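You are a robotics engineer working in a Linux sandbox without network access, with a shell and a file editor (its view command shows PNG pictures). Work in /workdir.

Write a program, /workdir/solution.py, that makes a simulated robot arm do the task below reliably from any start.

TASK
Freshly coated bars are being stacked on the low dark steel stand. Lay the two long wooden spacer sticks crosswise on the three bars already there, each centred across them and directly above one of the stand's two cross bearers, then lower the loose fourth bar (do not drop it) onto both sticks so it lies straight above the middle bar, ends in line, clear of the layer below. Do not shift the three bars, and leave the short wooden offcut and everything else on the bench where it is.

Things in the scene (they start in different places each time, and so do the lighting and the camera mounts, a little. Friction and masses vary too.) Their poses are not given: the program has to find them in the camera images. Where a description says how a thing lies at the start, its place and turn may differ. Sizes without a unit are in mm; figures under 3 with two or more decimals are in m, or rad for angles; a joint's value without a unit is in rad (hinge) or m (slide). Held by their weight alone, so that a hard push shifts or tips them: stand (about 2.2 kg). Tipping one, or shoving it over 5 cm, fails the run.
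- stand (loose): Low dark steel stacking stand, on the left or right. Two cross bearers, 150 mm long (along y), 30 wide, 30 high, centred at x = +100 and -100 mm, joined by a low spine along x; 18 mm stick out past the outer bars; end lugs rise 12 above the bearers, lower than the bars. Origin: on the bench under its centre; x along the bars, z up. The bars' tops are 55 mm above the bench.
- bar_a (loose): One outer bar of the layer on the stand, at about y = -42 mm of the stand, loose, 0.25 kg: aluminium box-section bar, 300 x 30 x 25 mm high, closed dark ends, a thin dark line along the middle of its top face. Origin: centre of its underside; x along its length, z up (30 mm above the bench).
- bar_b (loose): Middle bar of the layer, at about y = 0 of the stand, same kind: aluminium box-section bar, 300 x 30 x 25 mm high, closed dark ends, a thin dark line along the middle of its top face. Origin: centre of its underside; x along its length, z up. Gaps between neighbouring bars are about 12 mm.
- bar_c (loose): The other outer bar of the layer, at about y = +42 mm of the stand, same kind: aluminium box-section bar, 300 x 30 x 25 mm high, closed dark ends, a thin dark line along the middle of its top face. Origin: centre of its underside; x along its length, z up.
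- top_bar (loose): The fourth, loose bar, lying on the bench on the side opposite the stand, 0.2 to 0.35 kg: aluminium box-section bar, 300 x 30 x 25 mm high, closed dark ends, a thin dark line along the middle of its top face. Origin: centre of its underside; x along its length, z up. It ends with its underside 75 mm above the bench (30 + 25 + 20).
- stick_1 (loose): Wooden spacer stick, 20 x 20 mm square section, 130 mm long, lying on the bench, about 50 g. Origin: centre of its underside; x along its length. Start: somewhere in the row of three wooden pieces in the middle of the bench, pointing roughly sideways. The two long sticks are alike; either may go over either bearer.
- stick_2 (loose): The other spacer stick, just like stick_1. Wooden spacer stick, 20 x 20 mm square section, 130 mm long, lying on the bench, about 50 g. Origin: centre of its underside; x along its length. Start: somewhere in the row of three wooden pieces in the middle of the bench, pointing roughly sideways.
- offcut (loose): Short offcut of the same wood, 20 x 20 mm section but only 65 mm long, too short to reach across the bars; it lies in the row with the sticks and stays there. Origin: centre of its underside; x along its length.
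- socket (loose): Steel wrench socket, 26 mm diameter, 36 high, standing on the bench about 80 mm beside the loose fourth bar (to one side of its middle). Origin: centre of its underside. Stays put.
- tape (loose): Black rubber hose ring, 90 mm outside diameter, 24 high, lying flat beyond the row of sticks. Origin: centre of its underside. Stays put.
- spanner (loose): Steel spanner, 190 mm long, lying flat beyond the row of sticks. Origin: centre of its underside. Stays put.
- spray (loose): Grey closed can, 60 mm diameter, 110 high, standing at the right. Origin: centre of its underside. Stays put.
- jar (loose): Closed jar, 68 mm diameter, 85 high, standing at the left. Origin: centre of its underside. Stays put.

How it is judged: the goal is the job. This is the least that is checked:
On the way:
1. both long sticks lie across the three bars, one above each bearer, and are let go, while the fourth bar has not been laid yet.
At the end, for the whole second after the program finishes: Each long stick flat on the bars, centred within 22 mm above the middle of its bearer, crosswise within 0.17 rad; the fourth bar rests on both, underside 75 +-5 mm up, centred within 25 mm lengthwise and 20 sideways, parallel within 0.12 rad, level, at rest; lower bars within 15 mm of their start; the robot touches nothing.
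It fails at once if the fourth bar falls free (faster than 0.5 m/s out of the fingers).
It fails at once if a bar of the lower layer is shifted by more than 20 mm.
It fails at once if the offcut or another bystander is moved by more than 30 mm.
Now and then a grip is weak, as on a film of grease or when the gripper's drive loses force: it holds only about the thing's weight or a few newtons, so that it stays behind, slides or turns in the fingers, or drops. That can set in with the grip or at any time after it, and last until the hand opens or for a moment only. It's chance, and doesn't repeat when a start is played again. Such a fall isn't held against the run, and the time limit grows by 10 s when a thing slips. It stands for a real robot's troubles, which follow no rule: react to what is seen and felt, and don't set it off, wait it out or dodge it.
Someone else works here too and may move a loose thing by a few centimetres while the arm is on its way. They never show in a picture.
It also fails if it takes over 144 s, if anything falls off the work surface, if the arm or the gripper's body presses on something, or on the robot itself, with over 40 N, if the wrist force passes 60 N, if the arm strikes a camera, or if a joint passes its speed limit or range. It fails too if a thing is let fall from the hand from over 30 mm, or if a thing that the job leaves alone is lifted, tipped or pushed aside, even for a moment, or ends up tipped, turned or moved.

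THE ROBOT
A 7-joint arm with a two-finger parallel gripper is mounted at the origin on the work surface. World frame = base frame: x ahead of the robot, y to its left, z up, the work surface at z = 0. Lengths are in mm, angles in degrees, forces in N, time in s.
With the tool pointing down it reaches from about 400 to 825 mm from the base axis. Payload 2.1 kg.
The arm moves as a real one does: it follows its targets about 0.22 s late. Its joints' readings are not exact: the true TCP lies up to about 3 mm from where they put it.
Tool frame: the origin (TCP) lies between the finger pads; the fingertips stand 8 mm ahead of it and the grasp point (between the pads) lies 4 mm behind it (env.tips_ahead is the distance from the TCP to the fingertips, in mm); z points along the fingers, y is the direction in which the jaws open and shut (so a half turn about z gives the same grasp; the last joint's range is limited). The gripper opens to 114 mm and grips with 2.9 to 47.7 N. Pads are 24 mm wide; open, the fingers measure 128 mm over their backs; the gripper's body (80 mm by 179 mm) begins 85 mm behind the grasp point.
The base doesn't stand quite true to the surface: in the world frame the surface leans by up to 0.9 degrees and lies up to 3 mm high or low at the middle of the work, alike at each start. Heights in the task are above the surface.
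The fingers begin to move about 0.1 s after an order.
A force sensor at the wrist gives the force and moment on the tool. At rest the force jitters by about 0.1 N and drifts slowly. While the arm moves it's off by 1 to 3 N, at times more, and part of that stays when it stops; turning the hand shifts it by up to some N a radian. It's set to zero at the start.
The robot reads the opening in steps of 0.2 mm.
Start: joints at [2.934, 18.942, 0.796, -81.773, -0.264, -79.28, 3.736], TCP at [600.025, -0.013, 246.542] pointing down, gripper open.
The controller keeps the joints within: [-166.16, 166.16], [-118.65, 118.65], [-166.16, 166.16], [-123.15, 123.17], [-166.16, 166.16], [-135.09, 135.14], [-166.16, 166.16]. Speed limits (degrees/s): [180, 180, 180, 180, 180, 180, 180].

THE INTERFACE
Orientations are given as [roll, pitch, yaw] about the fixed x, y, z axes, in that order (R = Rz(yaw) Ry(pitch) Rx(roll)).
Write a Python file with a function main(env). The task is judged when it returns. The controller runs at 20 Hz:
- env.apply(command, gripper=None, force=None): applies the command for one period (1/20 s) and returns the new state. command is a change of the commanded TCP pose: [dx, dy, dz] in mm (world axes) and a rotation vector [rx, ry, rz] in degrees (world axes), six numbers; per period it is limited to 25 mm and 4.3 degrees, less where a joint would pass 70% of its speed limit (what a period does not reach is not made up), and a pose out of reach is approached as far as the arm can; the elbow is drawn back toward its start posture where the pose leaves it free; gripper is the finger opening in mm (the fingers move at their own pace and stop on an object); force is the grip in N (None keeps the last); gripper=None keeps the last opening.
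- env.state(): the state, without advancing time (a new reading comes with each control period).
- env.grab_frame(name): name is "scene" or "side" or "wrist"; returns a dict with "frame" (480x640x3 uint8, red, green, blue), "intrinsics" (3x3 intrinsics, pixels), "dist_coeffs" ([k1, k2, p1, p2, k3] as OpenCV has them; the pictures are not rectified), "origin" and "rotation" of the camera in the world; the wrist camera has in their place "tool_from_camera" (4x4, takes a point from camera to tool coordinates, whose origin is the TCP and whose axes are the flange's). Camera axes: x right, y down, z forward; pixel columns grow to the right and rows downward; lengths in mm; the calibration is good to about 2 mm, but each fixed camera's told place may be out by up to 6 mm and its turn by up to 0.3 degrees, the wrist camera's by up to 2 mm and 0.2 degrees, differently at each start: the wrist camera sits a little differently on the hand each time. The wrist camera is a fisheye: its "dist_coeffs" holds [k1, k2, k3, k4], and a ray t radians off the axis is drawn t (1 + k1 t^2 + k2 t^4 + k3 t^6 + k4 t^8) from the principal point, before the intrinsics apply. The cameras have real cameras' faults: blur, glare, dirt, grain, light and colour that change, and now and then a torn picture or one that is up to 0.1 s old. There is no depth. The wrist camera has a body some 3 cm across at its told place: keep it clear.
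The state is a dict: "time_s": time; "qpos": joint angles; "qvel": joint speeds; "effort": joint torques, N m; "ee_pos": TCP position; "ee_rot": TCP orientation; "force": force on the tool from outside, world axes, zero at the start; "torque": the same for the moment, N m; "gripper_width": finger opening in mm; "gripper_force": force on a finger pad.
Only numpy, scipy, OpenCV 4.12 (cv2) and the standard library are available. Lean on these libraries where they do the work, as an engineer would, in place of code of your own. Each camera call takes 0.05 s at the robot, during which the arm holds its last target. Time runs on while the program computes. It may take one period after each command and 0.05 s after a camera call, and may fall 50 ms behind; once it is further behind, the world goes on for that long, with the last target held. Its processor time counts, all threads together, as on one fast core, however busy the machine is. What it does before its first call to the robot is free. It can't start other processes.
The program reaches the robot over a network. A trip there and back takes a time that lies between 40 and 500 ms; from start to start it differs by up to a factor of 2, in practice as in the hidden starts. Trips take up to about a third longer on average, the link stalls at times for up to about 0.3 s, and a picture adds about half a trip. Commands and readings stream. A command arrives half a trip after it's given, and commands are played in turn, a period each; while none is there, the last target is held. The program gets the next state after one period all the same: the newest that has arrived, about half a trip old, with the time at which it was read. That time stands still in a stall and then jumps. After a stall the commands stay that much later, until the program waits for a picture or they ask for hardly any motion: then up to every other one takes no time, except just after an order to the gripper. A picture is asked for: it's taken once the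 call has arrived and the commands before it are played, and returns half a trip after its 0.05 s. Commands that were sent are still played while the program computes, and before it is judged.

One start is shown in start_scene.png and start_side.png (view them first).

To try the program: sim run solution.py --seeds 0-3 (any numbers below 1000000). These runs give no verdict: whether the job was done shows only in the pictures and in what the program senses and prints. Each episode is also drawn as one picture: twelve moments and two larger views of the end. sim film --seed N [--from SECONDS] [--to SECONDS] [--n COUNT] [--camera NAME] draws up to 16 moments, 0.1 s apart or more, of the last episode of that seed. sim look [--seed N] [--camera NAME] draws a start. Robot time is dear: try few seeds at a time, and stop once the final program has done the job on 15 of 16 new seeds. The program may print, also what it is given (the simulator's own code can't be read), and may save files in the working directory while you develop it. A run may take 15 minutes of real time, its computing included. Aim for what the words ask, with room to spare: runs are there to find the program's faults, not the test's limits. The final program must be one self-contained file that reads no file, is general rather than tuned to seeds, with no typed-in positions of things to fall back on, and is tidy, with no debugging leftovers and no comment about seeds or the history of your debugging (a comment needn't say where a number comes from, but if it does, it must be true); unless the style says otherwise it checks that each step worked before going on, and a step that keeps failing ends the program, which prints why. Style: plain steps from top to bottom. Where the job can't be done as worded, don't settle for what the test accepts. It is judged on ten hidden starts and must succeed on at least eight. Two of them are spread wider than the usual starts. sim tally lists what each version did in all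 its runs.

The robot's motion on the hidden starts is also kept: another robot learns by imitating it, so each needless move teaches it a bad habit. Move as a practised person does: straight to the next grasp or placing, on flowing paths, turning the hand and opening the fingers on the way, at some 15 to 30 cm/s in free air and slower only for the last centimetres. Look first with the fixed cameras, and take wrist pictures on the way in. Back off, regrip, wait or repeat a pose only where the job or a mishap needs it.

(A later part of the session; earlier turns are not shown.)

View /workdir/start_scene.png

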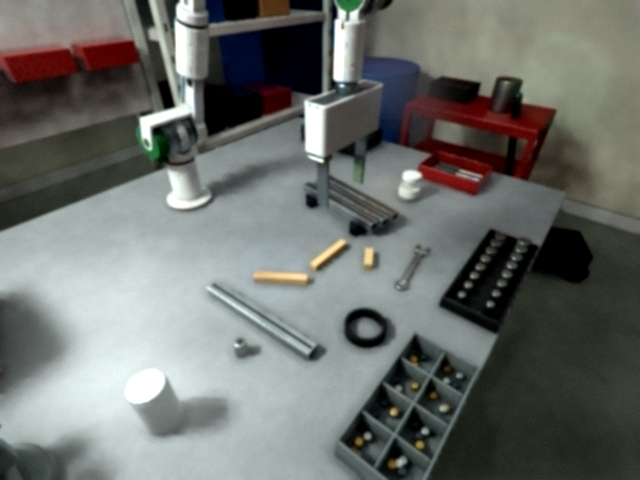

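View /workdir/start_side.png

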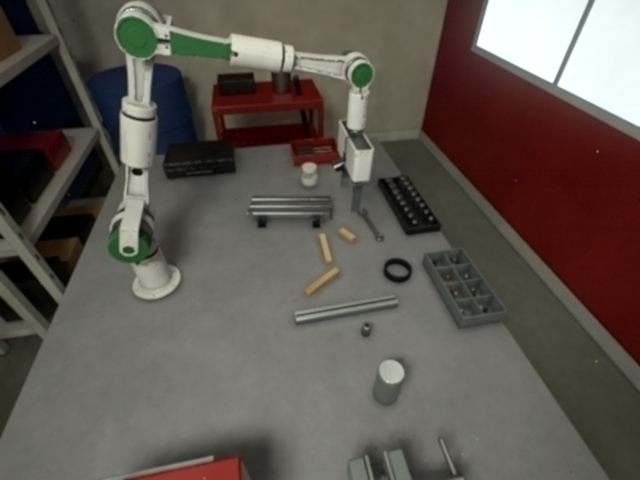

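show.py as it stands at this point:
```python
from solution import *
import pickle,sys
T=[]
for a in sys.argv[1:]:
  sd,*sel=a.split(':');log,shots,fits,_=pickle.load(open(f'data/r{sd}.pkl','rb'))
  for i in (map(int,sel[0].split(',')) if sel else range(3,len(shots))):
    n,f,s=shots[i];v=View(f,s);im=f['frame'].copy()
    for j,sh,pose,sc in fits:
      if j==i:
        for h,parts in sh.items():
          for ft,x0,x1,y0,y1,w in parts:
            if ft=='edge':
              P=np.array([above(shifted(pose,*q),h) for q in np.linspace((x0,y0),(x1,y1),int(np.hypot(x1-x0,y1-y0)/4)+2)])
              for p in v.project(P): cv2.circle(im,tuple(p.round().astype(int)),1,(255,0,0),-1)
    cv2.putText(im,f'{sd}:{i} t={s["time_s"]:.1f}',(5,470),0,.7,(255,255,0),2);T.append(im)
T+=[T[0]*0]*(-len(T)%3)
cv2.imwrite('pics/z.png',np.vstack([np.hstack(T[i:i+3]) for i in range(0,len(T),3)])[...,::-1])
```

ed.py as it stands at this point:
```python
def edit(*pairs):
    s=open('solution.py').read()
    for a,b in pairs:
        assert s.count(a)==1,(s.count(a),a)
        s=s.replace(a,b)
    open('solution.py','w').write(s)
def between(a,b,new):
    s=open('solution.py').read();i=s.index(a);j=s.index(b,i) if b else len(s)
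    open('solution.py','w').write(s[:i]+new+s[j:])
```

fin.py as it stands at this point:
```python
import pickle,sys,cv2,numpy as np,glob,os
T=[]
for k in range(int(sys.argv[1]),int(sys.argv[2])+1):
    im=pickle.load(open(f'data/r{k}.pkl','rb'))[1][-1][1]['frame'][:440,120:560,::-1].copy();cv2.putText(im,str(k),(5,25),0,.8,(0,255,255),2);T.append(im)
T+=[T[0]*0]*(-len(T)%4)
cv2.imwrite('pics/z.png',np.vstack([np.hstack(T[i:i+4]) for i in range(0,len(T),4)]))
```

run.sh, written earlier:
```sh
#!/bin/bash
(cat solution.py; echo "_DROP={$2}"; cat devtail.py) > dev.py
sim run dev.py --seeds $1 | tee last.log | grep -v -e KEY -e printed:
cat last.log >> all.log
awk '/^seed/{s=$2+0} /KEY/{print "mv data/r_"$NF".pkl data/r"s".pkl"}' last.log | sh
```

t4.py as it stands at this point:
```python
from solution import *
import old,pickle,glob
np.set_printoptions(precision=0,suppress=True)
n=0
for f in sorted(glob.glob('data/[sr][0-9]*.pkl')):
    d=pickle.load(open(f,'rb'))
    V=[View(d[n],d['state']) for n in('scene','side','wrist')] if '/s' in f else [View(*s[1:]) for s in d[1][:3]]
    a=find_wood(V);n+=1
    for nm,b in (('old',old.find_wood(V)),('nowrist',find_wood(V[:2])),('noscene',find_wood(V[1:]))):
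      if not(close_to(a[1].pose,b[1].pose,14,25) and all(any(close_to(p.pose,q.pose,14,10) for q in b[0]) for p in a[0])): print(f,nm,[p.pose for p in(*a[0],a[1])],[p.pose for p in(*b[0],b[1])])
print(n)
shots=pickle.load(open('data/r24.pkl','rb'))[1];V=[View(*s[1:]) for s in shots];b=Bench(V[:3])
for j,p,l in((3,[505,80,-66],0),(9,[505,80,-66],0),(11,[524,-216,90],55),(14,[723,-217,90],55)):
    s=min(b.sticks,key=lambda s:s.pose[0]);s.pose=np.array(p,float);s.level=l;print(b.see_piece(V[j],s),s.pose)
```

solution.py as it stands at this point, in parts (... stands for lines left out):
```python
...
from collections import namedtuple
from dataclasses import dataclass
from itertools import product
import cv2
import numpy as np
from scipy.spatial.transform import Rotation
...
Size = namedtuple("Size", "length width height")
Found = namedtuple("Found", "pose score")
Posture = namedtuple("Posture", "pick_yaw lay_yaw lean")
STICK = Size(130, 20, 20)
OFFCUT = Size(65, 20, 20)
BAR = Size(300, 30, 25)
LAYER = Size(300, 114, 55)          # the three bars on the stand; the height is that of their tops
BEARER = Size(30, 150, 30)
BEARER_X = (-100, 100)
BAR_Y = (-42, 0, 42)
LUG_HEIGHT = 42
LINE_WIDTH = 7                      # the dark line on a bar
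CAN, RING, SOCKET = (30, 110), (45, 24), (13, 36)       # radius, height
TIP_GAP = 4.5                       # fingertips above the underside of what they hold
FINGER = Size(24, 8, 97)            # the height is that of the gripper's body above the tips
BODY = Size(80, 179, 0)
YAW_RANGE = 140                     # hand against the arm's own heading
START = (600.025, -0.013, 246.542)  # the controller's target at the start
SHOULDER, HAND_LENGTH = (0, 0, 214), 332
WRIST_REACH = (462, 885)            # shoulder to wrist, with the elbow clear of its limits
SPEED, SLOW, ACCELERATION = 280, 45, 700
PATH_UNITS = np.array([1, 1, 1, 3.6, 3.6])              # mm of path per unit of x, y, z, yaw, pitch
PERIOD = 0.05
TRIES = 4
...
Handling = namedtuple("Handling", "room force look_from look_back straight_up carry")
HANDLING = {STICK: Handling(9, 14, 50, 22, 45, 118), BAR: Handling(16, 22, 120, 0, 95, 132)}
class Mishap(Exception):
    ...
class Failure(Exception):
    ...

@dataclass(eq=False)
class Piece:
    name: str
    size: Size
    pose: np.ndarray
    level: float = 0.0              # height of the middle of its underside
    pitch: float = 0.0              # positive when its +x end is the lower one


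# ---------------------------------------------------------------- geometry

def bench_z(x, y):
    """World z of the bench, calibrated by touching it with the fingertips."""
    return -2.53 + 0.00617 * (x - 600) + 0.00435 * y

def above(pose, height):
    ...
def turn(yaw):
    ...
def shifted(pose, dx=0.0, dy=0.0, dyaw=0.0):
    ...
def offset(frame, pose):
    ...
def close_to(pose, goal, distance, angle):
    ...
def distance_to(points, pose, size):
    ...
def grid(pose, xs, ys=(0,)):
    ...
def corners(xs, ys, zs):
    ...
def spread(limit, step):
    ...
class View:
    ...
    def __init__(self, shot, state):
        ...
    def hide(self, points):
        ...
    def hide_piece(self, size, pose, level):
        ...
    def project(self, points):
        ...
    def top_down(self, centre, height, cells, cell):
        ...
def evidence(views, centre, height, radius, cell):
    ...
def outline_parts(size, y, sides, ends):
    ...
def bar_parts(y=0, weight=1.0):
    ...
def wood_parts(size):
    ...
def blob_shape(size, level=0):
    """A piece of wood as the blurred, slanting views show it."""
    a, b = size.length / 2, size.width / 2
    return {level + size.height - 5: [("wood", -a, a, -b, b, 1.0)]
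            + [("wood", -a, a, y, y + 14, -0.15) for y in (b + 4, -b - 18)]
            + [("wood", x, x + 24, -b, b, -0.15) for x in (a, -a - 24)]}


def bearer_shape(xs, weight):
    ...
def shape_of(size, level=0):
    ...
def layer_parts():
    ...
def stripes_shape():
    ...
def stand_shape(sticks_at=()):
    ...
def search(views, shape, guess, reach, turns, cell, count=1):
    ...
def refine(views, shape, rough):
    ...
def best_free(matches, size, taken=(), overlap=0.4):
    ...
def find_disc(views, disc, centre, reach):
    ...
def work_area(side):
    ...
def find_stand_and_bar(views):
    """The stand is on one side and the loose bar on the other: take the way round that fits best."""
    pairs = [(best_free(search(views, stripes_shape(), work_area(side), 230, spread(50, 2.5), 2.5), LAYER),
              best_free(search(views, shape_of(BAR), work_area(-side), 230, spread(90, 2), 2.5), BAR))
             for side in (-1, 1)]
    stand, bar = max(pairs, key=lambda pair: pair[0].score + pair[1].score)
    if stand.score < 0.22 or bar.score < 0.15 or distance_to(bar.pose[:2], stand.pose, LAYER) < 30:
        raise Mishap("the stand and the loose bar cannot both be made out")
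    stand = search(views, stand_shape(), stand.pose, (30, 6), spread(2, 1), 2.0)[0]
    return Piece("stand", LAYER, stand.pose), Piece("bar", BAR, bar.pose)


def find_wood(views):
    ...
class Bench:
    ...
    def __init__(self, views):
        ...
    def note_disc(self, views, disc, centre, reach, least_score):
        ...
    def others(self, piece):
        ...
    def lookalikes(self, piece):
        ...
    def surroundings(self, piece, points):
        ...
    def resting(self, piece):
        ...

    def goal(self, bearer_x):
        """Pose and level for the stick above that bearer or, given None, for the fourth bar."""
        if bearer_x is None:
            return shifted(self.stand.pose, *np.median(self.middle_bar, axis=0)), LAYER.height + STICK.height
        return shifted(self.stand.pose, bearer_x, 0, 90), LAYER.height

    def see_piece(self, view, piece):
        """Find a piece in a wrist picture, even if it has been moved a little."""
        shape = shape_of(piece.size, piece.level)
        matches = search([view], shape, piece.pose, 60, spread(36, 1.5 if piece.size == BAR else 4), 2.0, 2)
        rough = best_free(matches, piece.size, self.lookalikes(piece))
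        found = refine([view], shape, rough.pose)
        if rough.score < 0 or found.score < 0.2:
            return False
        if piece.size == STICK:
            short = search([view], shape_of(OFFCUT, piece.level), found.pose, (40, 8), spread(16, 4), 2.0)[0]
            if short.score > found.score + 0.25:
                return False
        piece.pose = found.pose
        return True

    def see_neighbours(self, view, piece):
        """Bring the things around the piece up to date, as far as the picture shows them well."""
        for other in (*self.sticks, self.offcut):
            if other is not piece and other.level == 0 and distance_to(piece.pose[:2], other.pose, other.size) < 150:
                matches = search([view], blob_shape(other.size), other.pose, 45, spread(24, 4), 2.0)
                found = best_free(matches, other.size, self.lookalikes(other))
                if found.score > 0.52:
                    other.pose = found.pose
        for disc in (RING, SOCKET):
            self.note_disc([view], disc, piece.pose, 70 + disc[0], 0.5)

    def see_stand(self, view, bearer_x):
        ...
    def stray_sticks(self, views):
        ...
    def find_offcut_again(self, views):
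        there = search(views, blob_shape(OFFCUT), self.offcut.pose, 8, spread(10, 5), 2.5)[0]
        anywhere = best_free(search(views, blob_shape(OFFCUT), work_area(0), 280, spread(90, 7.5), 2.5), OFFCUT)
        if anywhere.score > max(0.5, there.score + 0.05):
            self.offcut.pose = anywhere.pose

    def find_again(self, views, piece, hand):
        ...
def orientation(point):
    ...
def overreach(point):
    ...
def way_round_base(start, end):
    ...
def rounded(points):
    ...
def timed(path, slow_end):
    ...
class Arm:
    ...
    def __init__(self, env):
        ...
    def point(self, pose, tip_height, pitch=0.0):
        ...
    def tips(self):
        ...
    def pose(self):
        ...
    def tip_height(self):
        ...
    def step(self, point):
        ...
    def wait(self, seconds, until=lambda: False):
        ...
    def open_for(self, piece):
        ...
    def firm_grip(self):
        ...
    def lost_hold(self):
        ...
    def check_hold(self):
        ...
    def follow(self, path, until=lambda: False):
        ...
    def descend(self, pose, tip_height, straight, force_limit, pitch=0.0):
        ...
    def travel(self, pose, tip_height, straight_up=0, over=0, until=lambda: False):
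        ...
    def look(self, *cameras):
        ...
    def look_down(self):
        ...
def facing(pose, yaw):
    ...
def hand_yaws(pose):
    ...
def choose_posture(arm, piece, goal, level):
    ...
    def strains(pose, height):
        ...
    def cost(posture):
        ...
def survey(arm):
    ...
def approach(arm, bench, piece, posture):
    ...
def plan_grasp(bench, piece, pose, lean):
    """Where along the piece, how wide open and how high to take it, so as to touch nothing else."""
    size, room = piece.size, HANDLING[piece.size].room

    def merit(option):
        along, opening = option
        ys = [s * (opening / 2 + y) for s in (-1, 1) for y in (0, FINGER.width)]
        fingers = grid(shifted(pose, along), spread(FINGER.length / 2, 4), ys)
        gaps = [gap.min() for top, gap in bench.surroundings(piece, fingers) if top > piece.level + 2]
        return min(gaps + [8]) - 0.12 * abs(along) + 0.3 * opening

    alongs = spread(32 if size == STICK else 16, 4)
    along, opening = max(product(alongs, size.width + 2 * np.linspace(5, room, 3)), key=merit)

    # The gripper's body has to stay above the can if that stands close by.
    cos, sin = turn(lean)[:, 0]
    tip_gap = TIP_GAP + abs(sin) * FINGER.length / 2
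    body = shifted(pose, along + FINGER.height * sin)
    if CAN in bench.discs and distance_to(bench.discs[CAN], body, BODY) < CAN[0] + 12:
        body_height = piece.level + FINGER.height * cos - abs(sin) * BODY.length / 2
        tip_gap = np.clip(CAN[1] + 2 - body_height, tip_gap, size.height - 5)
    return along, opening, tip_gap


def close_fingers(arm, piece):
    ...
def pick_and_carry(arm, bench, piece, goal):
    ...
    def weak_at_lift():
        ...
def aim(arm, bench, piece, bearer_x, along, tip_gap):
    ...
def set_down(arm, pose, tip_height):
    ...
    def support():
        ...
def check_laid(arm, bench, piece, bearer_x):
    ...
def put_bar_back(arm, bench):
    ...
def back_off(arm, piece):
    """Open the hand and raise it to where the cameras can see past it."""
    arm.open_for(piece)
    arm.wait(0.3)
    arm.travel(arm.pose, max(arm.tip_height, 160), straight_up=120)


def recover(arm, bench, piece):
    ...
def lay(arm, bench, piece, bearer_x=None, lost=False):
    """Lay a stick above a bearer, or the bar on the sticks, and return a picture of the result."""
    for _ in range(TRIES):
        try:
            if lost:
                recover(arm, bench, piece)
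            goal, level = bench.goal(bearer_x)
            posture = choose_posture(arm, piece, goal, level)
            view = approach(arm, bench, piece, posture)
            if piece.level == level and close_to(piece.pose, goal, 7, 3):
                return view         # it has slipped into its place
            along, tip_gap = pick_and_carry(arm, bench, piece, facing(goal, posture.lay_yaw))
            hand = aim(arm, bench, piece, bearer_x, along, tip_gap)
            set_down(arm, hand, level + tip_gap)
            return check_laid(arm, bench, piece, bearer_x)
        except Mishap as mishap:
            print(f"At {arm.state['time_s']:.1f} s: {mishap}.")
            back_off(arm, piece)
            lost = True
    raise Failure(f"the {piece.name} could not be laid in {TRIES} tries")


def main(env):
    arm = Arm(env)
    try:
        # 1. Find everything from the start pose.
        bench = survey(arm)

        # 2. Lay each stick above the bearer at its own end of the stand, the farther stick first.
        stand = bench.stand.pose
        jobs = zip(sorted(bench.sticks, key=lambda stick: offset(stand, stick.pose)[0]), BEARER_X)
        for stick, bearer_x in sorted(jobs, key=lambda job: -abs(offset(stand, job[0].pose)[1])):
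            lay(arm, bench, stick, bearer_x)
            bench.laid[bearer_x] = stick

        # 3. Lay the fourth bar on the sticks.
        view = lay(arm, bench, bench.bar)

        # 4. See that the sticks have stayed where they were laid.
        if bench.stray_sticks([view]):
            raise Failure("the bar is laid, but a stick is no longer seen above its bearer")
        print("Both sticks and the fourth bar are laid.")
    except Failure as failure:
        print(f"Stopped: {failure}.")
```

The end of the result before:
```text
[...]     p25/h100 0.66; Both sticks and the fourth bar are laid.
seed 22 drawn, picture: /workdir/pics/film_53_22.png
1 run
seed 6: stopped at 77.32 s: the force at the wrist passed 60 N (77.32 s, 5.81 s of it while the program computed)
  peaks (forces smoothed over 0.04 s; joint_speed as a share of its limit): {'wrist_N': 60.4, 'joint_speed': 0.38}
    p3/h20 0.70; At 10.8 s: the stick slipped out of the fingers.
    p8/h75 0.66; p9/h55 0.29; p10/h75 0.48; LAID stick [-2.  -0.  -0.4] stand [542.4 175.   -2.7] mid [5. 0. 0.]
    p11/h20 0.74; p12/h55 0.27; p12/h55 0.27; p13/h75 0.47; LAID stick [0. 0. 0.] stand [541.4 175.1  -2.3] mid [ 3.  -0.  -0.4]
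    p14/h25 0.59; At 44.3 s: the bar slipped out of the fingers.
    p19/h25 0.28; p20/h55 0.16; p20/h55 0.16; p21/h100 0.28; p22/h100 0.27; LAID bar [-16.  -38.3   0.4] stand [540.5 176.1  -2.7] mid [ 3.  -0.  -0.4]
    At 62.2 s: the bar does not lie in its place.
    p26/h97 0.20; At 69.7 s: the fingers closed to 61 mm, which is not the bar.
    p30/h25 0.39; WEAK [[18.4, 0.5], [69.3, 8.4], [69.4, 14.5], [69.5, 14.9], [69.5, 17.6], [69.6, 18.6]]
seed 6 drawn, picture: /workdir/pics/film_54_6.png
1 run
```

```bash
cd /workdir; python3 show.py 22:5,7,8 6:16,18,19,20,21,23,26,29,30
```

View /workdir/pics/z.png

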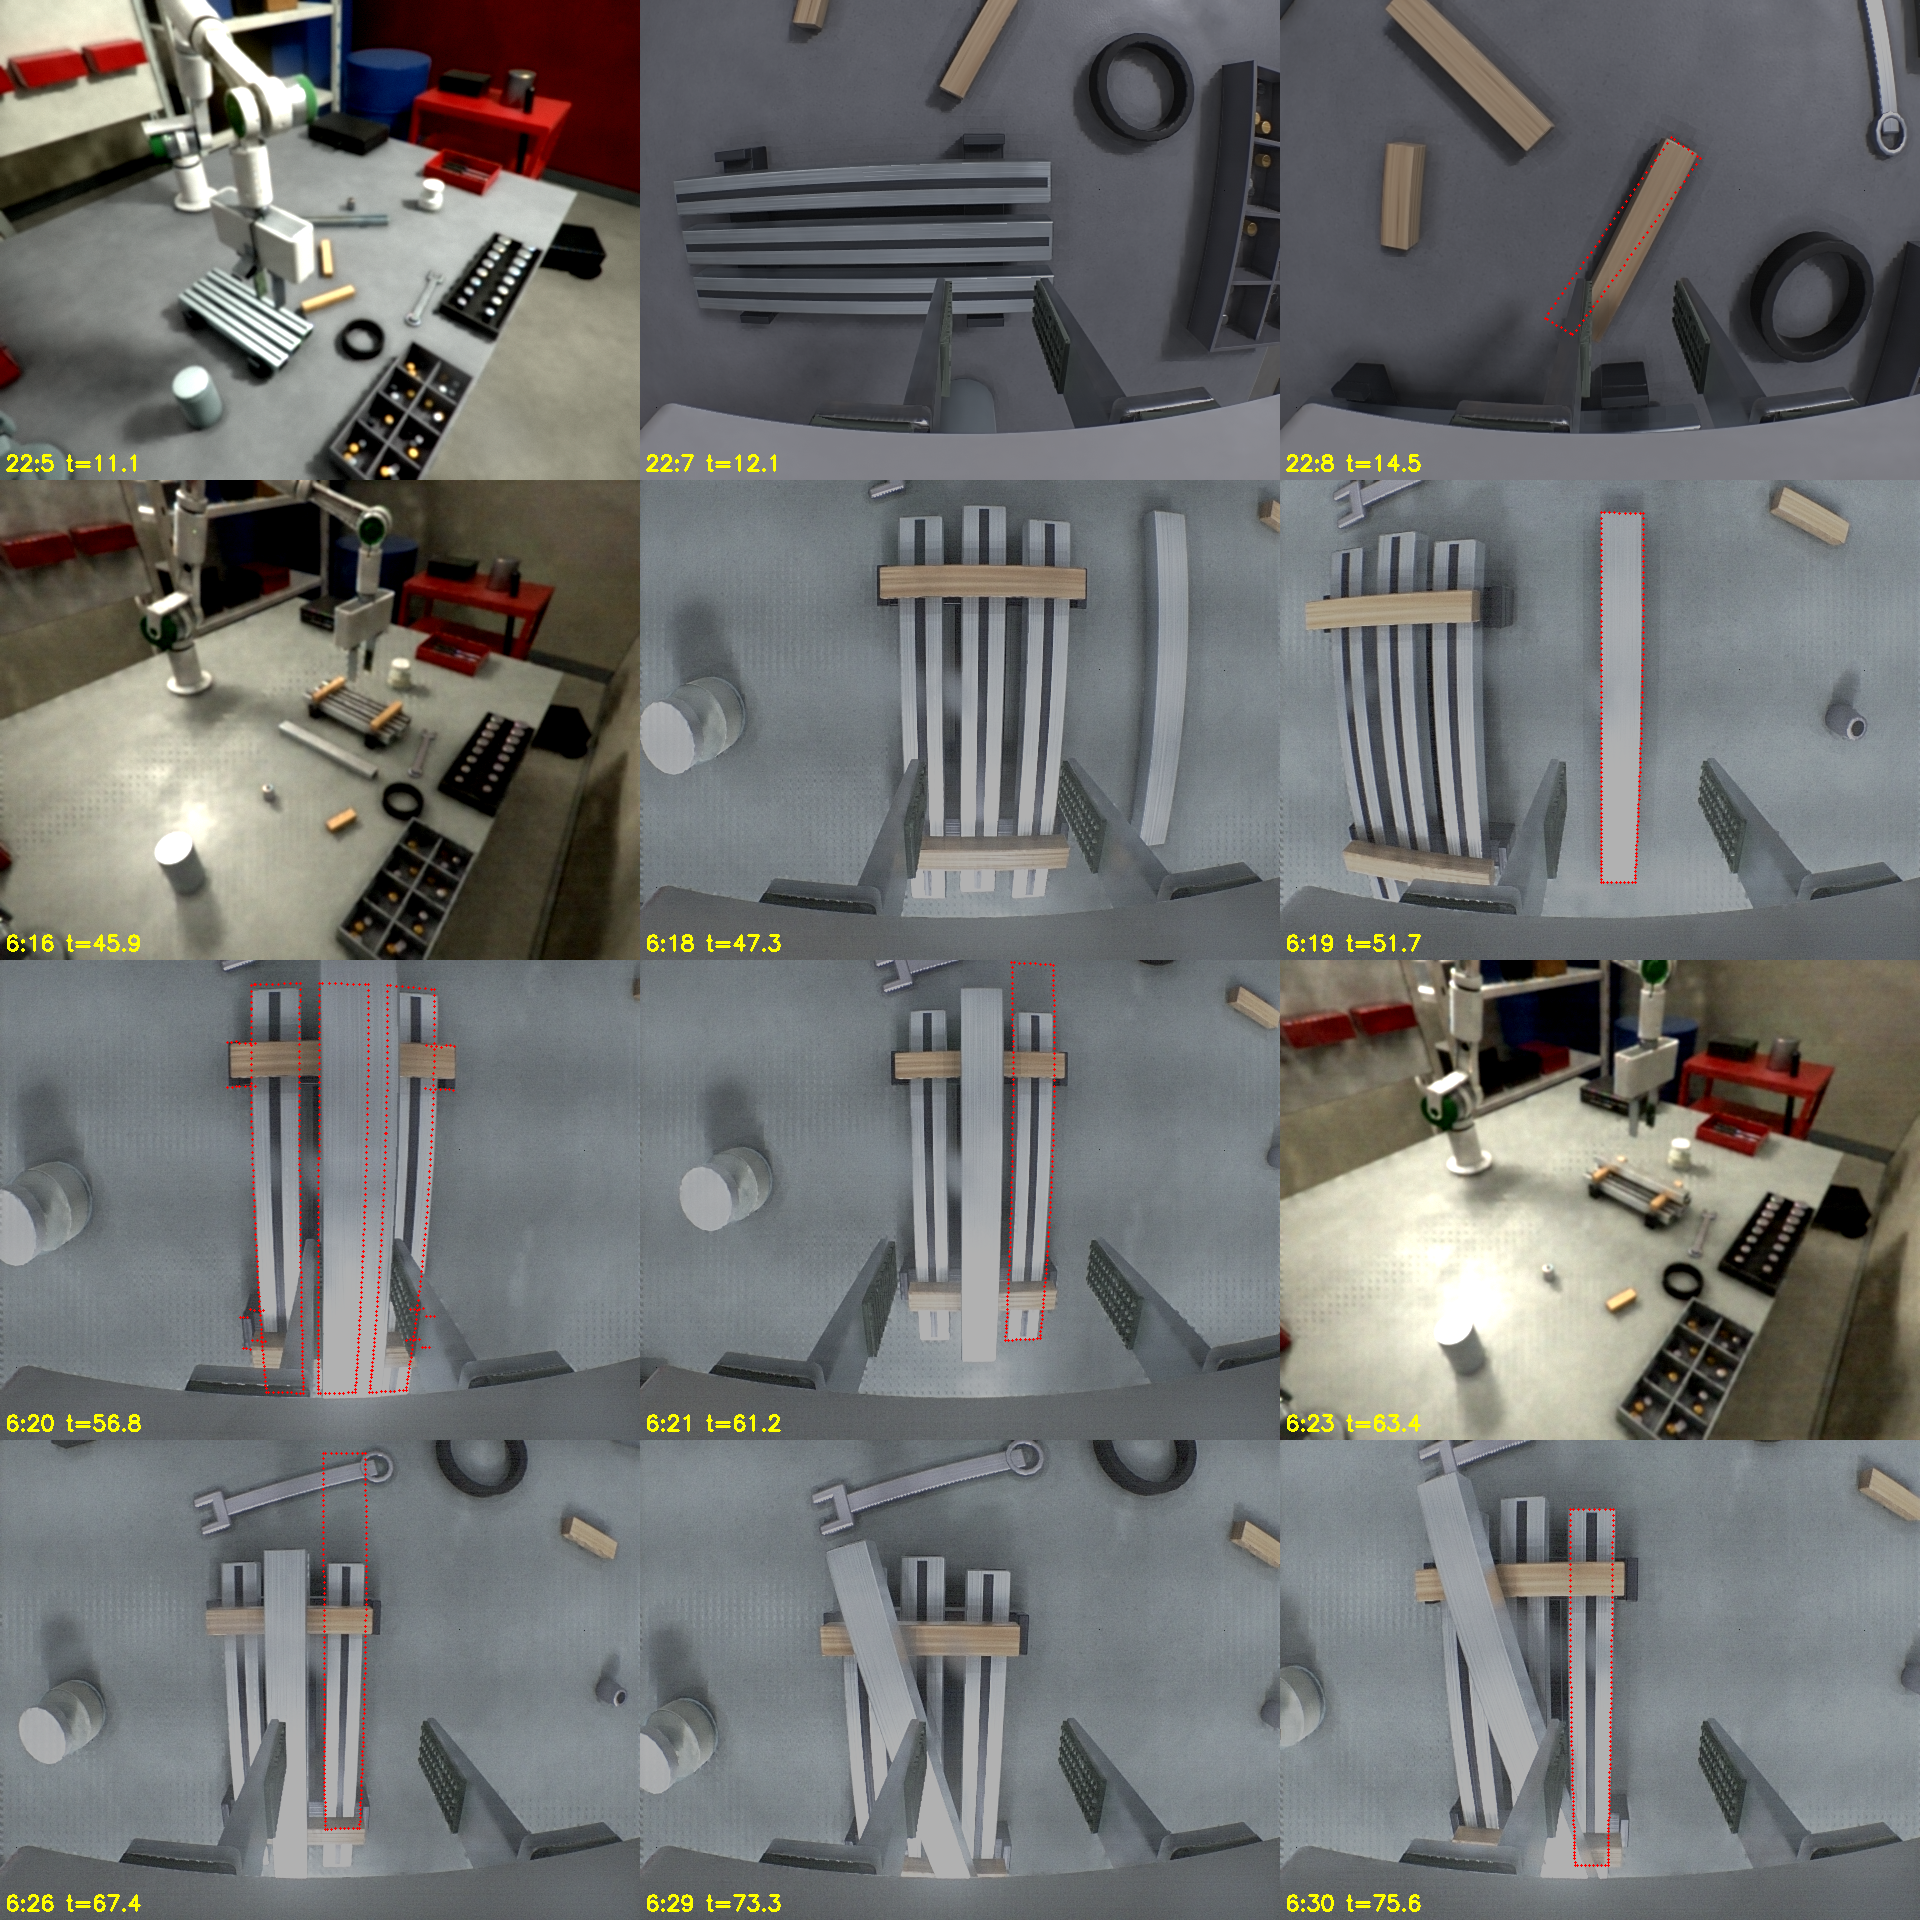

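```bash
cd /workdir; python3 - <<'E'
from ed import *
edit(("is the lower one\n","is the lower one\n    turned_over: bool = False       # a bar whose dark line no longer shows\n"),
("level + size.height - 5:","level + 0.6 * size.height:"),
("        if anywhere.score > max(0.5, there.score + 0.05):\n","""        as_stick = search(views, blob_shape(STICK), anywhere.pose, (45, 15), spread(40, 4), 2.5)[0]
        if anywhere.score > max(0.5, there.score + 0.05, as_stick.score + 0.15):
"""),("max(arm.tip_height, 160)","max(arm.tip_height, 220)"),
('''        print("Both sticks and the fourth bar are laid.")
''','''        print("Both sticks and the fourth bar are laid.")
        if bench.bar.turned_over:
            print("The bar's dark line does not show: it seems to lie turned over.")
'''))
between("    def see_piece","    def see_neighbours",'''    def see_piece(self, view, piece):
        """Find a piece in a wrist picture, even if it has been moved a little."""
        top = piece.level + piece.size.height
        shape = {top: outline_parts(BAR, 0, 0.6, 0.4)} if piece.turned_over else shape_of(piece.size, piece.level)
        matches = search([view], shape, piece.pose, 60, spread(36, 1.5 if piece.size == BAR else 4), 2.0, 2)
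        rough = best_free(matches, piece.size, self.lookalikes(piece))
        found = refine([view], shape, rough.pose)
        if rough.score < 0 or found.score < 0.2:
            return False
        if piece.size == STICK:
            as_offcut = search([view], shape_of(OFFCUT, piece.level), found.pose, (40, 8), spread(16, 4), 2.0)[0]
            if as_offcut.score > found.score + 0.25:
                return False
        elif distance_to(found.pose[:2], self.stand.pose, LAYER) > 0:
            line = [part for part in bar_parts() if part[0] == "rise"]
            piece.turned_over = search([view], {top: line}, found.pose, (0, 1), [0], 1.0)[0].score < 0.08
        elif piece.level < LUG_HEIGHT or found.score < 0.38:
            return False            # it could be a bar of the lower layer
        piece.pose = found.pose
        return True

''')
E
cat > t5.py <<'E'
from solution import *
import solution,pickle,glob
np.set_printoptions(precision=1,suppress=True)
line=[p for p in bar_parts() if p[0]=='rise']
for f in sorted(glob.glob('data/r[0-9]*.pkl')):
    _,shots,fits,_=pickle.load(open(f,'rb'))
    print(f[5:-4],[round(search([View(*shots[j][1:])],{25:line},p,(0,1),[0],1.)[0].score,2) for j,sh,p,s in fits if 25 in sh],end=' ')
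_,shots,fits,_=pickle.load(open('data/r6.pkl','rb'));V=[View(*s[1:]) for s in shots];b=Bench(V[:3])
r0=refine
def rf(*a): f=r0(*a);print(round(f.score,2),end=' ');return f
solution.refine=rf
b.bar.pose=[p for j,_,p,_ in fits if j==19][0];print(b.see_piece(V[19],b.bar),b.bar)
for j in(21,22): b.bar.pose=b.stand.pose;b.bar.level=75;print(b.see_piece(V[j],b.bar),b.bar.pose)
V=[View(*s[1:]) for s in pickle.load(open('data/r22.pkl','rb'))[1]];b=Bench(V[:3]);s=max(b.sticks,key=lambda s:s.pose[0]);b.find_again(V[5:8],s,np.array([620,-230,0]));print(s,b.offcut.pose)
E
python3 t5.py; python3 t4.py | grep -v nowrist
```

```bash
cd /workdir; python3 -m pyflakes solution.py; awk 'length>120{print FILENAME": "FNR}' solution.py; wc -l solution.py; sed -n '1,75p;/^class Bench/,/^def orientation/p' solution.py
```

```text
r100 [0.28] r101 [0.3] r102 [0.25] r103 [0.27] r104 [0.28] r105 [0.29] r106 [0.31] r107 [0.29] r11 [0.28, 0.28] r19 [0.31] r20 [0.3] r22 [0.3] r24 [0.21, 0.19, 0.25] r25 [0.26] r27 [0.29] r29 [0.27] r3 [0.29] r30 [0.28, 0.29] r6 [0.28, -0.0, 0.2] 0.28 True Piece(name='bar', size=Size(length=300, width=30, height=25), pose=array([553.9,  10.8,  -0. ]), level=0.0, pitch=0.0, turned_over=True)
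0.55 True [545.5 175.   -2.8]
0.52 True [545.5 175.   -2.4]
Piece(name='stick', size=Size(length=130, width=20, height=20), pose=array([624.1, -69.2,  62. ]), level=0, pitch=0, turned_over=False) [482.  -38.5  75. ]
data/r103.pkl noscene [array([441., -99., -26.]), array([553., 119., -26.]), array([550., -28.,  75.])] [array([441., -99., -26.]), array([560., 122., -38.]), array([548., -25.,  75.])]
data/r107.pkl old [array([651.,  -7., -86.]), array([471.,  99.,  42.]), array([572.,  50.,  90.])] [array([651.,  -7., -86.]), array([476., 124.,  82.]), array([450.,  77.,  37.])]
data/r25.pkl old [array([548., -36.,  26.]), array([441., -76., -74.]), array([555.,  56., -75.])] [array([551., -34.,  26.]), array([445., -69., -58.]), array([558.,  54., -72.])]
data/r25.pkl noscene [array([548., -36.,  26.]), array([441., -76., -74.]), array([555.,  56., -75.])] [array([548., -36.,  26.]), array([442., -74., -62.]), array([556.,  54., -68.])]
data/s25.pkl old [array([548., -36.,  26.]), array([441., -76., -74.]), array([555.,  56., -75.])] [array([551., -34.,  26.]), array([445., -69., -58.]), array([558.,  54., -72.])]
data/s25.pkl noscene [array([548., -36.,  26.]), array([441., -76., -74.]), array([555.,  56., -75.])] [array([548., -36.,  26.]), array([442., -74., -62.]), array([556.,  54., -68.])]
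51
True [506.  80. -67.]
True [505.  80. -66.]
True [ 524. -217.   90.]
True [ 723. -217.   91.]
```

```text
921 solution.py
"""Lay two spacer sticks across the bars on the stand, then the fourth bar on the sticks.

Lengths are in mm and angles in degrees. A pose is [x, y, yaw]; a height is above the bench.
Things are found by matching their outlines in top-down maps made from the camera pictures.
"""
from collections import namedtuple
from dataclasses import dataclass
from itertools import product

import cv2
import numpy as np
from scipy.spatial.transform import Rotation

cv2.setNumThreads(1)

Size = namedtuple("Size", "length width height")
Found = namedtuple("Found", "pose score")
Posture = namedtuple("Posture", "pick_yaw lay_yaw lean")

STICK = Size(130, 20, 20)
OFFCUT = Size(65, 20, 20)
BAR = Size(300, 30, 25)
LAYER = Size(300, 114, 55)          # the three bars on the stand; the height is that of their tops
BEARER = Size(30, 150, 30)
BEARER_X = (-100, 100)
BAR_Y = (-42, 0, 42)
LUG_HEIGHT = 42
LINE_WIDTH = 7                      # the dark line on a bar
CAN, RING, SOCKET = (30, 110), (45, 24), (13, 36)       # radius, height

TIP_GAP = 4.5                       # fingertips above the underside of what they hold
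FINGER = Size(24, 8, 97)            # the height is that of the gripper's body above the tips
BODY = Size(80, 179, 0)
YAW_RANGE = 140                     # hand against the arm's own heading
START = (600.025, -0.013, 246.542)  # the controller's target at the start
SHOULDER, HAND_LENGTH = (0, 0, 214), 332
WRIST_REACH = (462, 885)            # shoulder to wrist, with the elbow clear of its limits
SPEED, SLOW, ACCELERATION = 280, 45, 700
PATH_UNITS = np.array([1, 1, 1, 3.6, 3.6])              # mm of path per unit of x, y, z, yaw, pitch
PERIOD = 0.05
TRIES = 4

# How each kind is handled: room beside it for the open fingers, grip force, how far above and
# behind it the fingertips are for the wrist picture, and heights of its underside when carried.
Handling = namedtuple("Handling", "room force look_from look_back straight_up carry")
HANDLING = {STICK: Handling(9, 14, 50, 22, 45, 118), BAR: Handling(16, 22, 120, 0, 95, 132)}


class Mishap(Exception):
    """A step went wrong in a way that another try may put right."""


class Failure(Exception):
    """The job cannot go on."""


@dataclass(eq=False)
class Piece:
    name: str
    size: Size
    pose: np.ndarray
    level: float = 0.0              # height of the middle of its underside
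    pitch: float = 0.0              # positive when its +x end is the lower one
    turned_over: bool = False       # a bar whose dark line no longer shows


# ---------------------------------------------------------------- geometry

def bench_z(x, y):
    """World z of the bench, calibrated by touching it with the fingertips."""
    return -2.53 + 0.00617 * (x - 600) + 0.00435 * y


def above(pose, height):
    return np.array([pose[0], pose[1], bench_z(pose[0], pose[1]) + height])
class Bench:
    """What is known of the things on the bench."""

    def __init__(self, views):
        self.stand, self.bar = find_stand_and_bar(views)
        self.sticks, self.offcut = find_wood(views)
        self.middle_bar = []        # its measured poses in the frame of the stand
        self.bar_home = self.bar.pose
        self.laid = {}              # the stick that lies above each bearer
        self.discs = {}
        self.note_disc(views, CAN, work_area(-1), 230, 0.27)
        self.note_disc(views, RING, work_area(0), 260, 0.3)
        self.note_disc(views, SOCKET, self.bar.pose, 100, 0.3)

    def note_disc(self, views, disc, centre, reach, least_score):
        found = find_disc(views, disc, centre, reach)
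        if found.score > least_score:
            self.discs[disc] = found.pose[:2]

    def others(self, piece):
        return [other for other in (self.stand, self.bar, self.offcut, *self.sticks) if other is not piece]

    def lookalikes(self, piece):
        if piece.size == BAR:
            return []
        return [other for other in (self.offcut, *self.sticks) if other is not piece]

    def surroundings(self, piece, points):
        """For each thing but the piece: the height of its top and its distances from the points."""
        return ([(other.level + other.size.height, distance_to(points, other.pose, other.size))
                 for other in self.others(piece)]
                + [(LUG_HEIGHT, distance_to(points, shifted(self.stand.pose, x), BEARER)) for x in BEARER_X]
                + [(height, np.maximum(np.linalg.norm(points - centre, axis=1) - radius, 0))
                   for (radius, height), centre in self.discs.items()])

    def resting(self, piece):
        """Level and pitch at which the piece comes to rest on whatever lies under it."""
        xs = spread(piece.size.length / 2 - 3, 2)
        ground = np.max([top * (gaps < 3) for top, gaps in self.surroundings(piece, grid(piece.pose, xs))], axis=0)
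        pitches = spread(35, 1)
        levels = (ground + np.outer(np.tan(np.radians(pitches)), xs)).max(1)
        best = np.argmin(levels + 0.01 * np.abs(pitches))
        return levels[best], pitches[best]

    def goal(self, bearer_x):
        """Pose and level for the stick above that bearer or, given None, for the fourth bar."""
        if bearer_x is None:
            return shifted(self.stand.pose, *np.median(self.middle_bar, axis=0)), LAYER.height + STICK.height
        return shifted(self.stand.pose, bearer_x, 0, 90), LAYER.height

    def see_piece(self, view, piece):
        """Find a piece in a wrist picture, even if it has been moved a little."""
        top = piece.level + piece.size.height
        shape = {top: outline_parts(BAR, 0, 0.6, 0.4)} if piece.turned_over else shape_of(piece.size, piece.level)
        matches = search([view], shape, piece.pose, 60, spread(36, 1.5 if piece.size == BAR else 4), 2.0, 2)
        rough = best_free(matches, piece.size, self.lookalikes(piece))
        found = refine([view], shape, rough.pose)
        if rough.score < 0 or found.score < 0.2:
            return False
        if piece.size == STICK:
            as_offcut = search([view], shape_of(OFFCUT, piece.level), found.pose, (40, 8), spread(16, 4), 2.0)[0]
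            if as_offcut.score > found.score + 0.25:
                return False
        elif distance_to(found.pose[:2], self.stand.pose, LAYER) > 0:
            line = [part for part in bar_parts() if part[0] == "rise"]
            piece.turned_over = search([view], {top: line}, found.pose, (0, 1), [0], 1.0)[0].score < 0.08
        elif piece.level < LUG_HEIGHT or found.score < 0.38:
            return False            # it could be a bar of the lower layer
        piece.pose = found.pose
        return True

    def see_neighbours(self, view, piece):
        """Bring the things around the piece up to date, as far as the picture shows them well."""
        for other in (*self.sticks, self.offcut):
            if other is not piece and other.level == 0 and distance_to(piece.pose[:2], other.pose, other.size) < 150:
                matches = search([view], blob_shape(other.size), other.pose, 45, spread(24, 4), 2.0)
                found = best_free(matches, other.size, self.lookalikes(other))
                if found.score > 0.52:
                    other.pose = found.pose
        for disc in (RING, SOCKET):
            self.note_disc([view], disc, piece.pose, 70 + disc[0], 0.5)

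    def see_stand(self, view, bearer_x):
        """Find the stand from above: the bars give its line, the bearers its place along that line."""
        shape = stand_shape(self.laid)
        found = refine([view], shape, search([view], shape, self.stand.pose, 55, spread(15, 1.5), 2.0)[0].pose)
        if self.middle_bar:
            unmoved = refine([view], shape, self.stand.pose)
            found = found if found.score > unmoved.score + 0.025 else unmoved
        if found.score < (0.07 if bearer_x is None else 0.15):
            return False
        bearers = bearer_shape(BEARER_X if bearer_x is None else [bearer_x], 1.0)
        along = search([view], bearers, found.pose, (9, 0), [0], 1.0)[0]
        pose = along.pose if along.score > 0.08 else found.pose
        if bearer_x is not None:
            middle = search([view], {LAYER.height: bar_parts()}, pose, (10, 4), spread(1.2, 0.4), 1.0)[0]
            self.middle_bar.append(offset(pose, middle.pose))
        self.stand.pose = pose
        return True

    def stray_sticks(self, views):
        """The bearers whose stick has been laid but is not seen there now."""
        for view in views:
            view.hide_piece(BAR, self.bar.pose, self.bar.level)
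        strays = []
        for bearer_x in self.laid:
            goal, level = self.goal(bearer_x)
            there, nearby = (search(views, blob_shape(STICK, level), goal, reach, spread(swing, 2), 2.0)[0].score
                             for reach, swing in ((10, 6), (34, 22)))
            if there < max(0.14, nearby - 0.08):
                strays.append(bearer_x)
        return strays

    def find_offcut_again(self, views):
        there = search(views, blob_shape(OFFCUT), self.offcut.pose, 8, spread(10, 5), 2.5)[0]
        anywhere = best_free(search(views, blob_shape(OFFCUT), work_area(0), 280, spread(90, 7.5), 2.5), OFFCUT)
        as_stick = search(views, blob_shape(STICK), anywhere.pose, (45, 15), spread(40, 4), 2.5)[0]
        if anywhere.score > max(0.5, there.score + 0.05, as_stick.score + 0.15):
            self.offcut.pose = anywhere.pose

    def find_again(self, views, piece, hand):
        """Look for a piece that got away, around where it lay and where the hand is now."""
        if piece.size == STICK:
            self.find_offcut_again(views)
        centre = np.r_[(piece.pose[:2] + hand[:2]) / 2, 0]
        reach = np.linalg.norm(piece.pose[:2] - hand[:2]) / 2 + 230
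        shape, step, least_score = (shape_of, 2, 0.17) if piece.size == BAR else (blob_shape, 4, 0.2)
        options = []
        for level in (0, 25, LAYER.height, LAYER.height + STICK.height):
            hidden_by_stand = level < LAYER.height and piece.size == BAR
            taken = [Piece("layer", Size(300, 100, 0), self.stand.pose)] if hidden_by_stand else self.lookalikes(piece)
            matches = search(views, shape(piece.size, level), centre, reach, spread(90, step), 2.5, 3)
            options.append((best_free(matches, piece.size, taken), level))
        found, level = max(options, key=lambda option: option[0].score - 0.02 * (option[1] > 0))
        if found.score < least_score:
            raise Mishap(f"the {piece.name} is nowhere to be seen")
        piece.pose = found.pose
        piece.level, piece.pitch = self.resting(piece) if level else (0, 0)


# ---------------------------------------------------------------- the arm

def orientation(point):
```

```bash
cd /workdir; cp solution.py old.py; python3 - <<'E'
from ed import *
edit(("        return min(gaps + [8]) - 0.12 * abs(along) + 0.3 * opening","        return min(gaps + [8]) + 3 * min(gaps + [4]) - 0.12 * abs(along) + 0.45 * opening"),
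("spread(32 if size == STICK","spread(52 if size == STICK"),
("if piece.level == level and close_to","if bench.middle_bar and piece.level == level and close_to"))
between("    pairs = [(best_free","    stand, bar = max(",'''    pairs = []
    for side in (-1, 1):
        stand = best_free(search(views, stripes_shape(), work_area(side), 260, spread(50, 2.5), 2.5), LAYER)
        matches = search(views, shape_of(BAR), work_area(-side), 260, spread(90, 2), 2.5, 3)
        pairs.append((stand, best_free(matches, BAR, [Piece("stand", LAYER, stand.pose)])))
''')
edit((" or distance_to(bar.pose[:2], stand.pose, LAYER) < 30",""))
E
cat > t4.py <<'E'
from solution import *
import old,pickle,glob
for f in sorted(glob.glob('data/[sr][0-9]*.pkl')):
    d=pickle.load(open(f,'rb'))
    V=[View(d[n],d['state']) for n in('scene','side','wrist')] if '/s' in f else [View(*s[1:]) for s in d[1][:3]]
    for p,q in zip(find_stand_and_bar(V),old.find_stand_and_bar(V)):
        if not close_to(p.pose,q.pose,12,5): print(f,p.name,offset(q.pose,p.pose).round())
E
python3 t4.py; ./run.sh 200-207 | grep -v drawn; python3 fin.py 200 207
```

View /workdir/pics/z.png

```text
seed 200: ran (41.58 s, 1.76 s of it while the program computed)
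  peaks (forces smoothed over 0.04 s; joint_speed as a share of its limit): {'wrist_N': 8.48, 'joint_speed': 0.41}
    p3/h20 0.66; p4/h55 0.45; p5/h75 0.47; LAID stick [-0.  1.  0.] stand [516.1 340.   -7.1] mid [5. 1. 0.]
    p6/h20 0.71; p7/h55 0.42; p7/h55 0.41; p8/h75 0.49; LAID stick [-1.  -0.   0.4] stand [514.3 342.2  -7.1] mid [5. 1. 0.]
    p9/h25 0.59; p10/h55 0.22; p10/h55 0.22; p11/h100 0.59; LAID bar [3. 1. 0.] stand [516.4 343.   -6.7] mid [5. 1. 0.]
    Both sticks and the fourth bar are laid.
seed 201: ran (41.3 s, 1.88 s of it while the program computed)
  peaks (forces smoothed over 0.04 s; joint_speed as a share of its limit): {'wrist_N': 10.34, 'joint_speed': 0.4}
    p3/h20 0.67; p4/h55 0.41; p5/h75 0.47; LAID stick [ 1.   1.  -0.4] stand [495.3 218.2   2. ] mid [-6.  1.  0.]
    p6/h20 0.66; p7/h55 0.40; p7/h55 0.40; p8/h75 0.47; LAID stick [0.  0.  0.4] stand [495.2 219.2   2. ] mid [-5.  1.  0.]
    p9/h25 0.62; p10/h55 0.22; p10/h55 0.22; p11/h100 0.65; LAID bar [ 3. -0.  0.] stand [496.2 220.2   2. ] mid [-5.  1.  0.]
    Both sticks and the fourth bar are laid.
seed 202: ran (43.23 s, 1.81 s of it while the program computed)
  peaks (forces smoothed over 0.04 s; joint_speed as a share of its limit): {'wrist_N': 10.63, 'joint_speed': 0.42}
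    p3/h20 0.68; p4/h55 0.45; p5/h75 0.42; LAID stick [-1.   0.  -0.4] stand [547.4 260.9   4.6] mid [ 0.   0.  -0.4]
    p6/h20 0.72; p7/h55 0.42; p7/h55 0.42; p8/h75 0.46; LAID stick [ 0. -3.  0.] stand [551.5 260.2   4.2] mid [-6.  0.  0.]
    p9/h25 0.57; p10/h55 0.21; p10/h55 0.21; p11/h100 0.66; LAID bar [3. 1. 0.] stand [546.4 260.8   4.6] mid [-6.  0.  0.]
    Both sticks and the fourth bar are laid.
    WEAK [[11.9, 9.9], [12.2, 9.5], [12.5, 9.5], [12.7, 9.5], [12.9, 9.5], [13.2, 9.5], [13.5, 9.5]]
seed 203: ran (36.69 s, 1.88 s of it while the program computed)
  peaks (forces smoothed over 0.04 s; joint_speed as a share of its limit): {'wrist_N': 8.49, 'joint_speed': 0.36}; upsets: ['stick_1 was moved 23 mm at 3.6 s']
    p3/h20 0.68; p4/h55 0.43; p5/h75 0.50; LAID stick [-1.  -0.   0.8] stand [507.2 227.1  -5.7] mid [ 5.  -0.  -0.4]
    p6/h20 0.70; p7/h55 0.42; p7/h55 0.42; p8/h75 0.50; LAID stick [ 1.  -0.  -0.4] stand [509.3 227.8  -6.1] mid [ 1. -1.  0.]
    p9/h25 0.55; p10/h55 0.23; p10/h55 0.23; p11/h100 0.62; LAID bar [1. 1. 0.] stand [508.1 226.   -6.1] mid [ 1. -1.  0.]
    Both sticks and the fourth bar are laid.
seed 204: ran (39.72 s, 1.97 s of it while the program computed)
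  peaks (forces smoothed over 0.04 s; joint_speed as a share of its limit): {'wrist_N': 8.97, 'joint_speed': 0.21}
    p3/h20 0.78; p4/h55 0.40; p5/h75 0.48; LAID stick [ 0.   1.  -0.4] stand [600.1 151.9  -6. ] mid [-2.  0.  0.]
    p6/h20 0.74; p7/h55 0.47; p7/h55 0.47; p8/h75 0.48; LAID stick [-1.   1.  -0.4] stand [600.  150.9  -6. ] mid [-4.  0.  0.]
    p9/h25 0.58; p10/h55 0.24; p10/h55 0.24; p11/h100 0.62; LAID bar [ 1.   1.  -0.4] stand [600.2 152.9  -6. ] mid [-4.  0.  0.]
    Both sticks and the fourth bar are laid.
seed 205: ran (38.99 s, 1.88 s of it while the program computed)
  peaks (forces smoothed over 0.04 s; joint_speed as a share of its limit): {'wrist_N': 10.22, 'joint_speed': 0.39}; upsets: ['stick_1 was moved 21 mm at 3.2 s']
    p3/h20 0.74; p4/h55 0.42; p5/h75 0.51; LAID stick [0. 1. 0.] stand [491.  187.9  -7.1] mid [4. 0. 0.]
    p6/h20 0.71; p7/h20 0.74; p8/h55 0.42; p8/h55 0.42; p9/h75 0.49; LAID stick [ 0. -2.  0.] stand [492.8 185.7  -6.7] mid [ 3. -0.  0.]
    p10/h25 0.59; p11/h55 0.19; p11/h55 0.19; p12/h100 0.65; LAID bar [1. 1. 0.] stand [494.  187.6  -6.7] mid [ 3. -0.  0.]
    Both sticks and the fourth bar are laid.
seed 206: ran (39.99 s, 1.64 s of it while the program computed)
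  peaks (forces smoothed over 0.04 s; joint_speed as a share of its limit): {'wrist_N': 9.62, 'joint_speed': 0.37}; upsets: ['stick_1 was moved 22 mm at 4.7 s']
    p3/h20 0.71; p4/h55 0.43; p5/h75 0.49; LAID stick [-1. -0.  0.] stand [467.5 317.6  -3.6] mid [-4.  0.  0.]
    p6/h20 0.71; p7/h55 0.36; p7/h55 0.36; p8/h75 0.47; LAID stick [-0.   1.   0.8] stand [466.4 316.7  -3.2] mid [-4.   1.  -0.4]
    p9/h25 0.63; p10/h55 0.22; p10/h55 0.22; p11/h100 0.63; LAID bar [0. 0. 0.] stand [467.5 317.6  -3.2] mid [-4.   1.  -0.4]
    Both sticks and the fourth bar are laid.
seed 207: ran (41.75 s, 1.71 s of it while the program computed)
  peaks (forces smoothed over 0.04 s; joint_speed as a share of its limit): {'wrist_N': 8.85, 'joint_speed': 0.38}; upsets: ['stick_1 was moved 16 mm at 3.5 s']
    p3/h20 0.75; p4/h20 0.73; p5/h55 0.40; p6/h75 0.47; LAID stick [-1. -1.  0.] stand [516.4 348.7   1.9] mid [0. 0. 0.]
    p7/h20 0.70; p8/h55 0.37; p8/h55 0.37; p9/h75 0.49; LAID stick [-1. -2.  0.] stand [518.5 345.8   1.5] mid [-1.  0.  0.]
    p10/h25 0.65; p11/h55 0.23; p11/h55 0.22; p12/h100 0.62; LAID bar [0. 2. 0.] stand [520.5 346.8   1.5] mid [-1.  0.  0.]
    Both sticks and the fourth bar are laid.
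8 run
```

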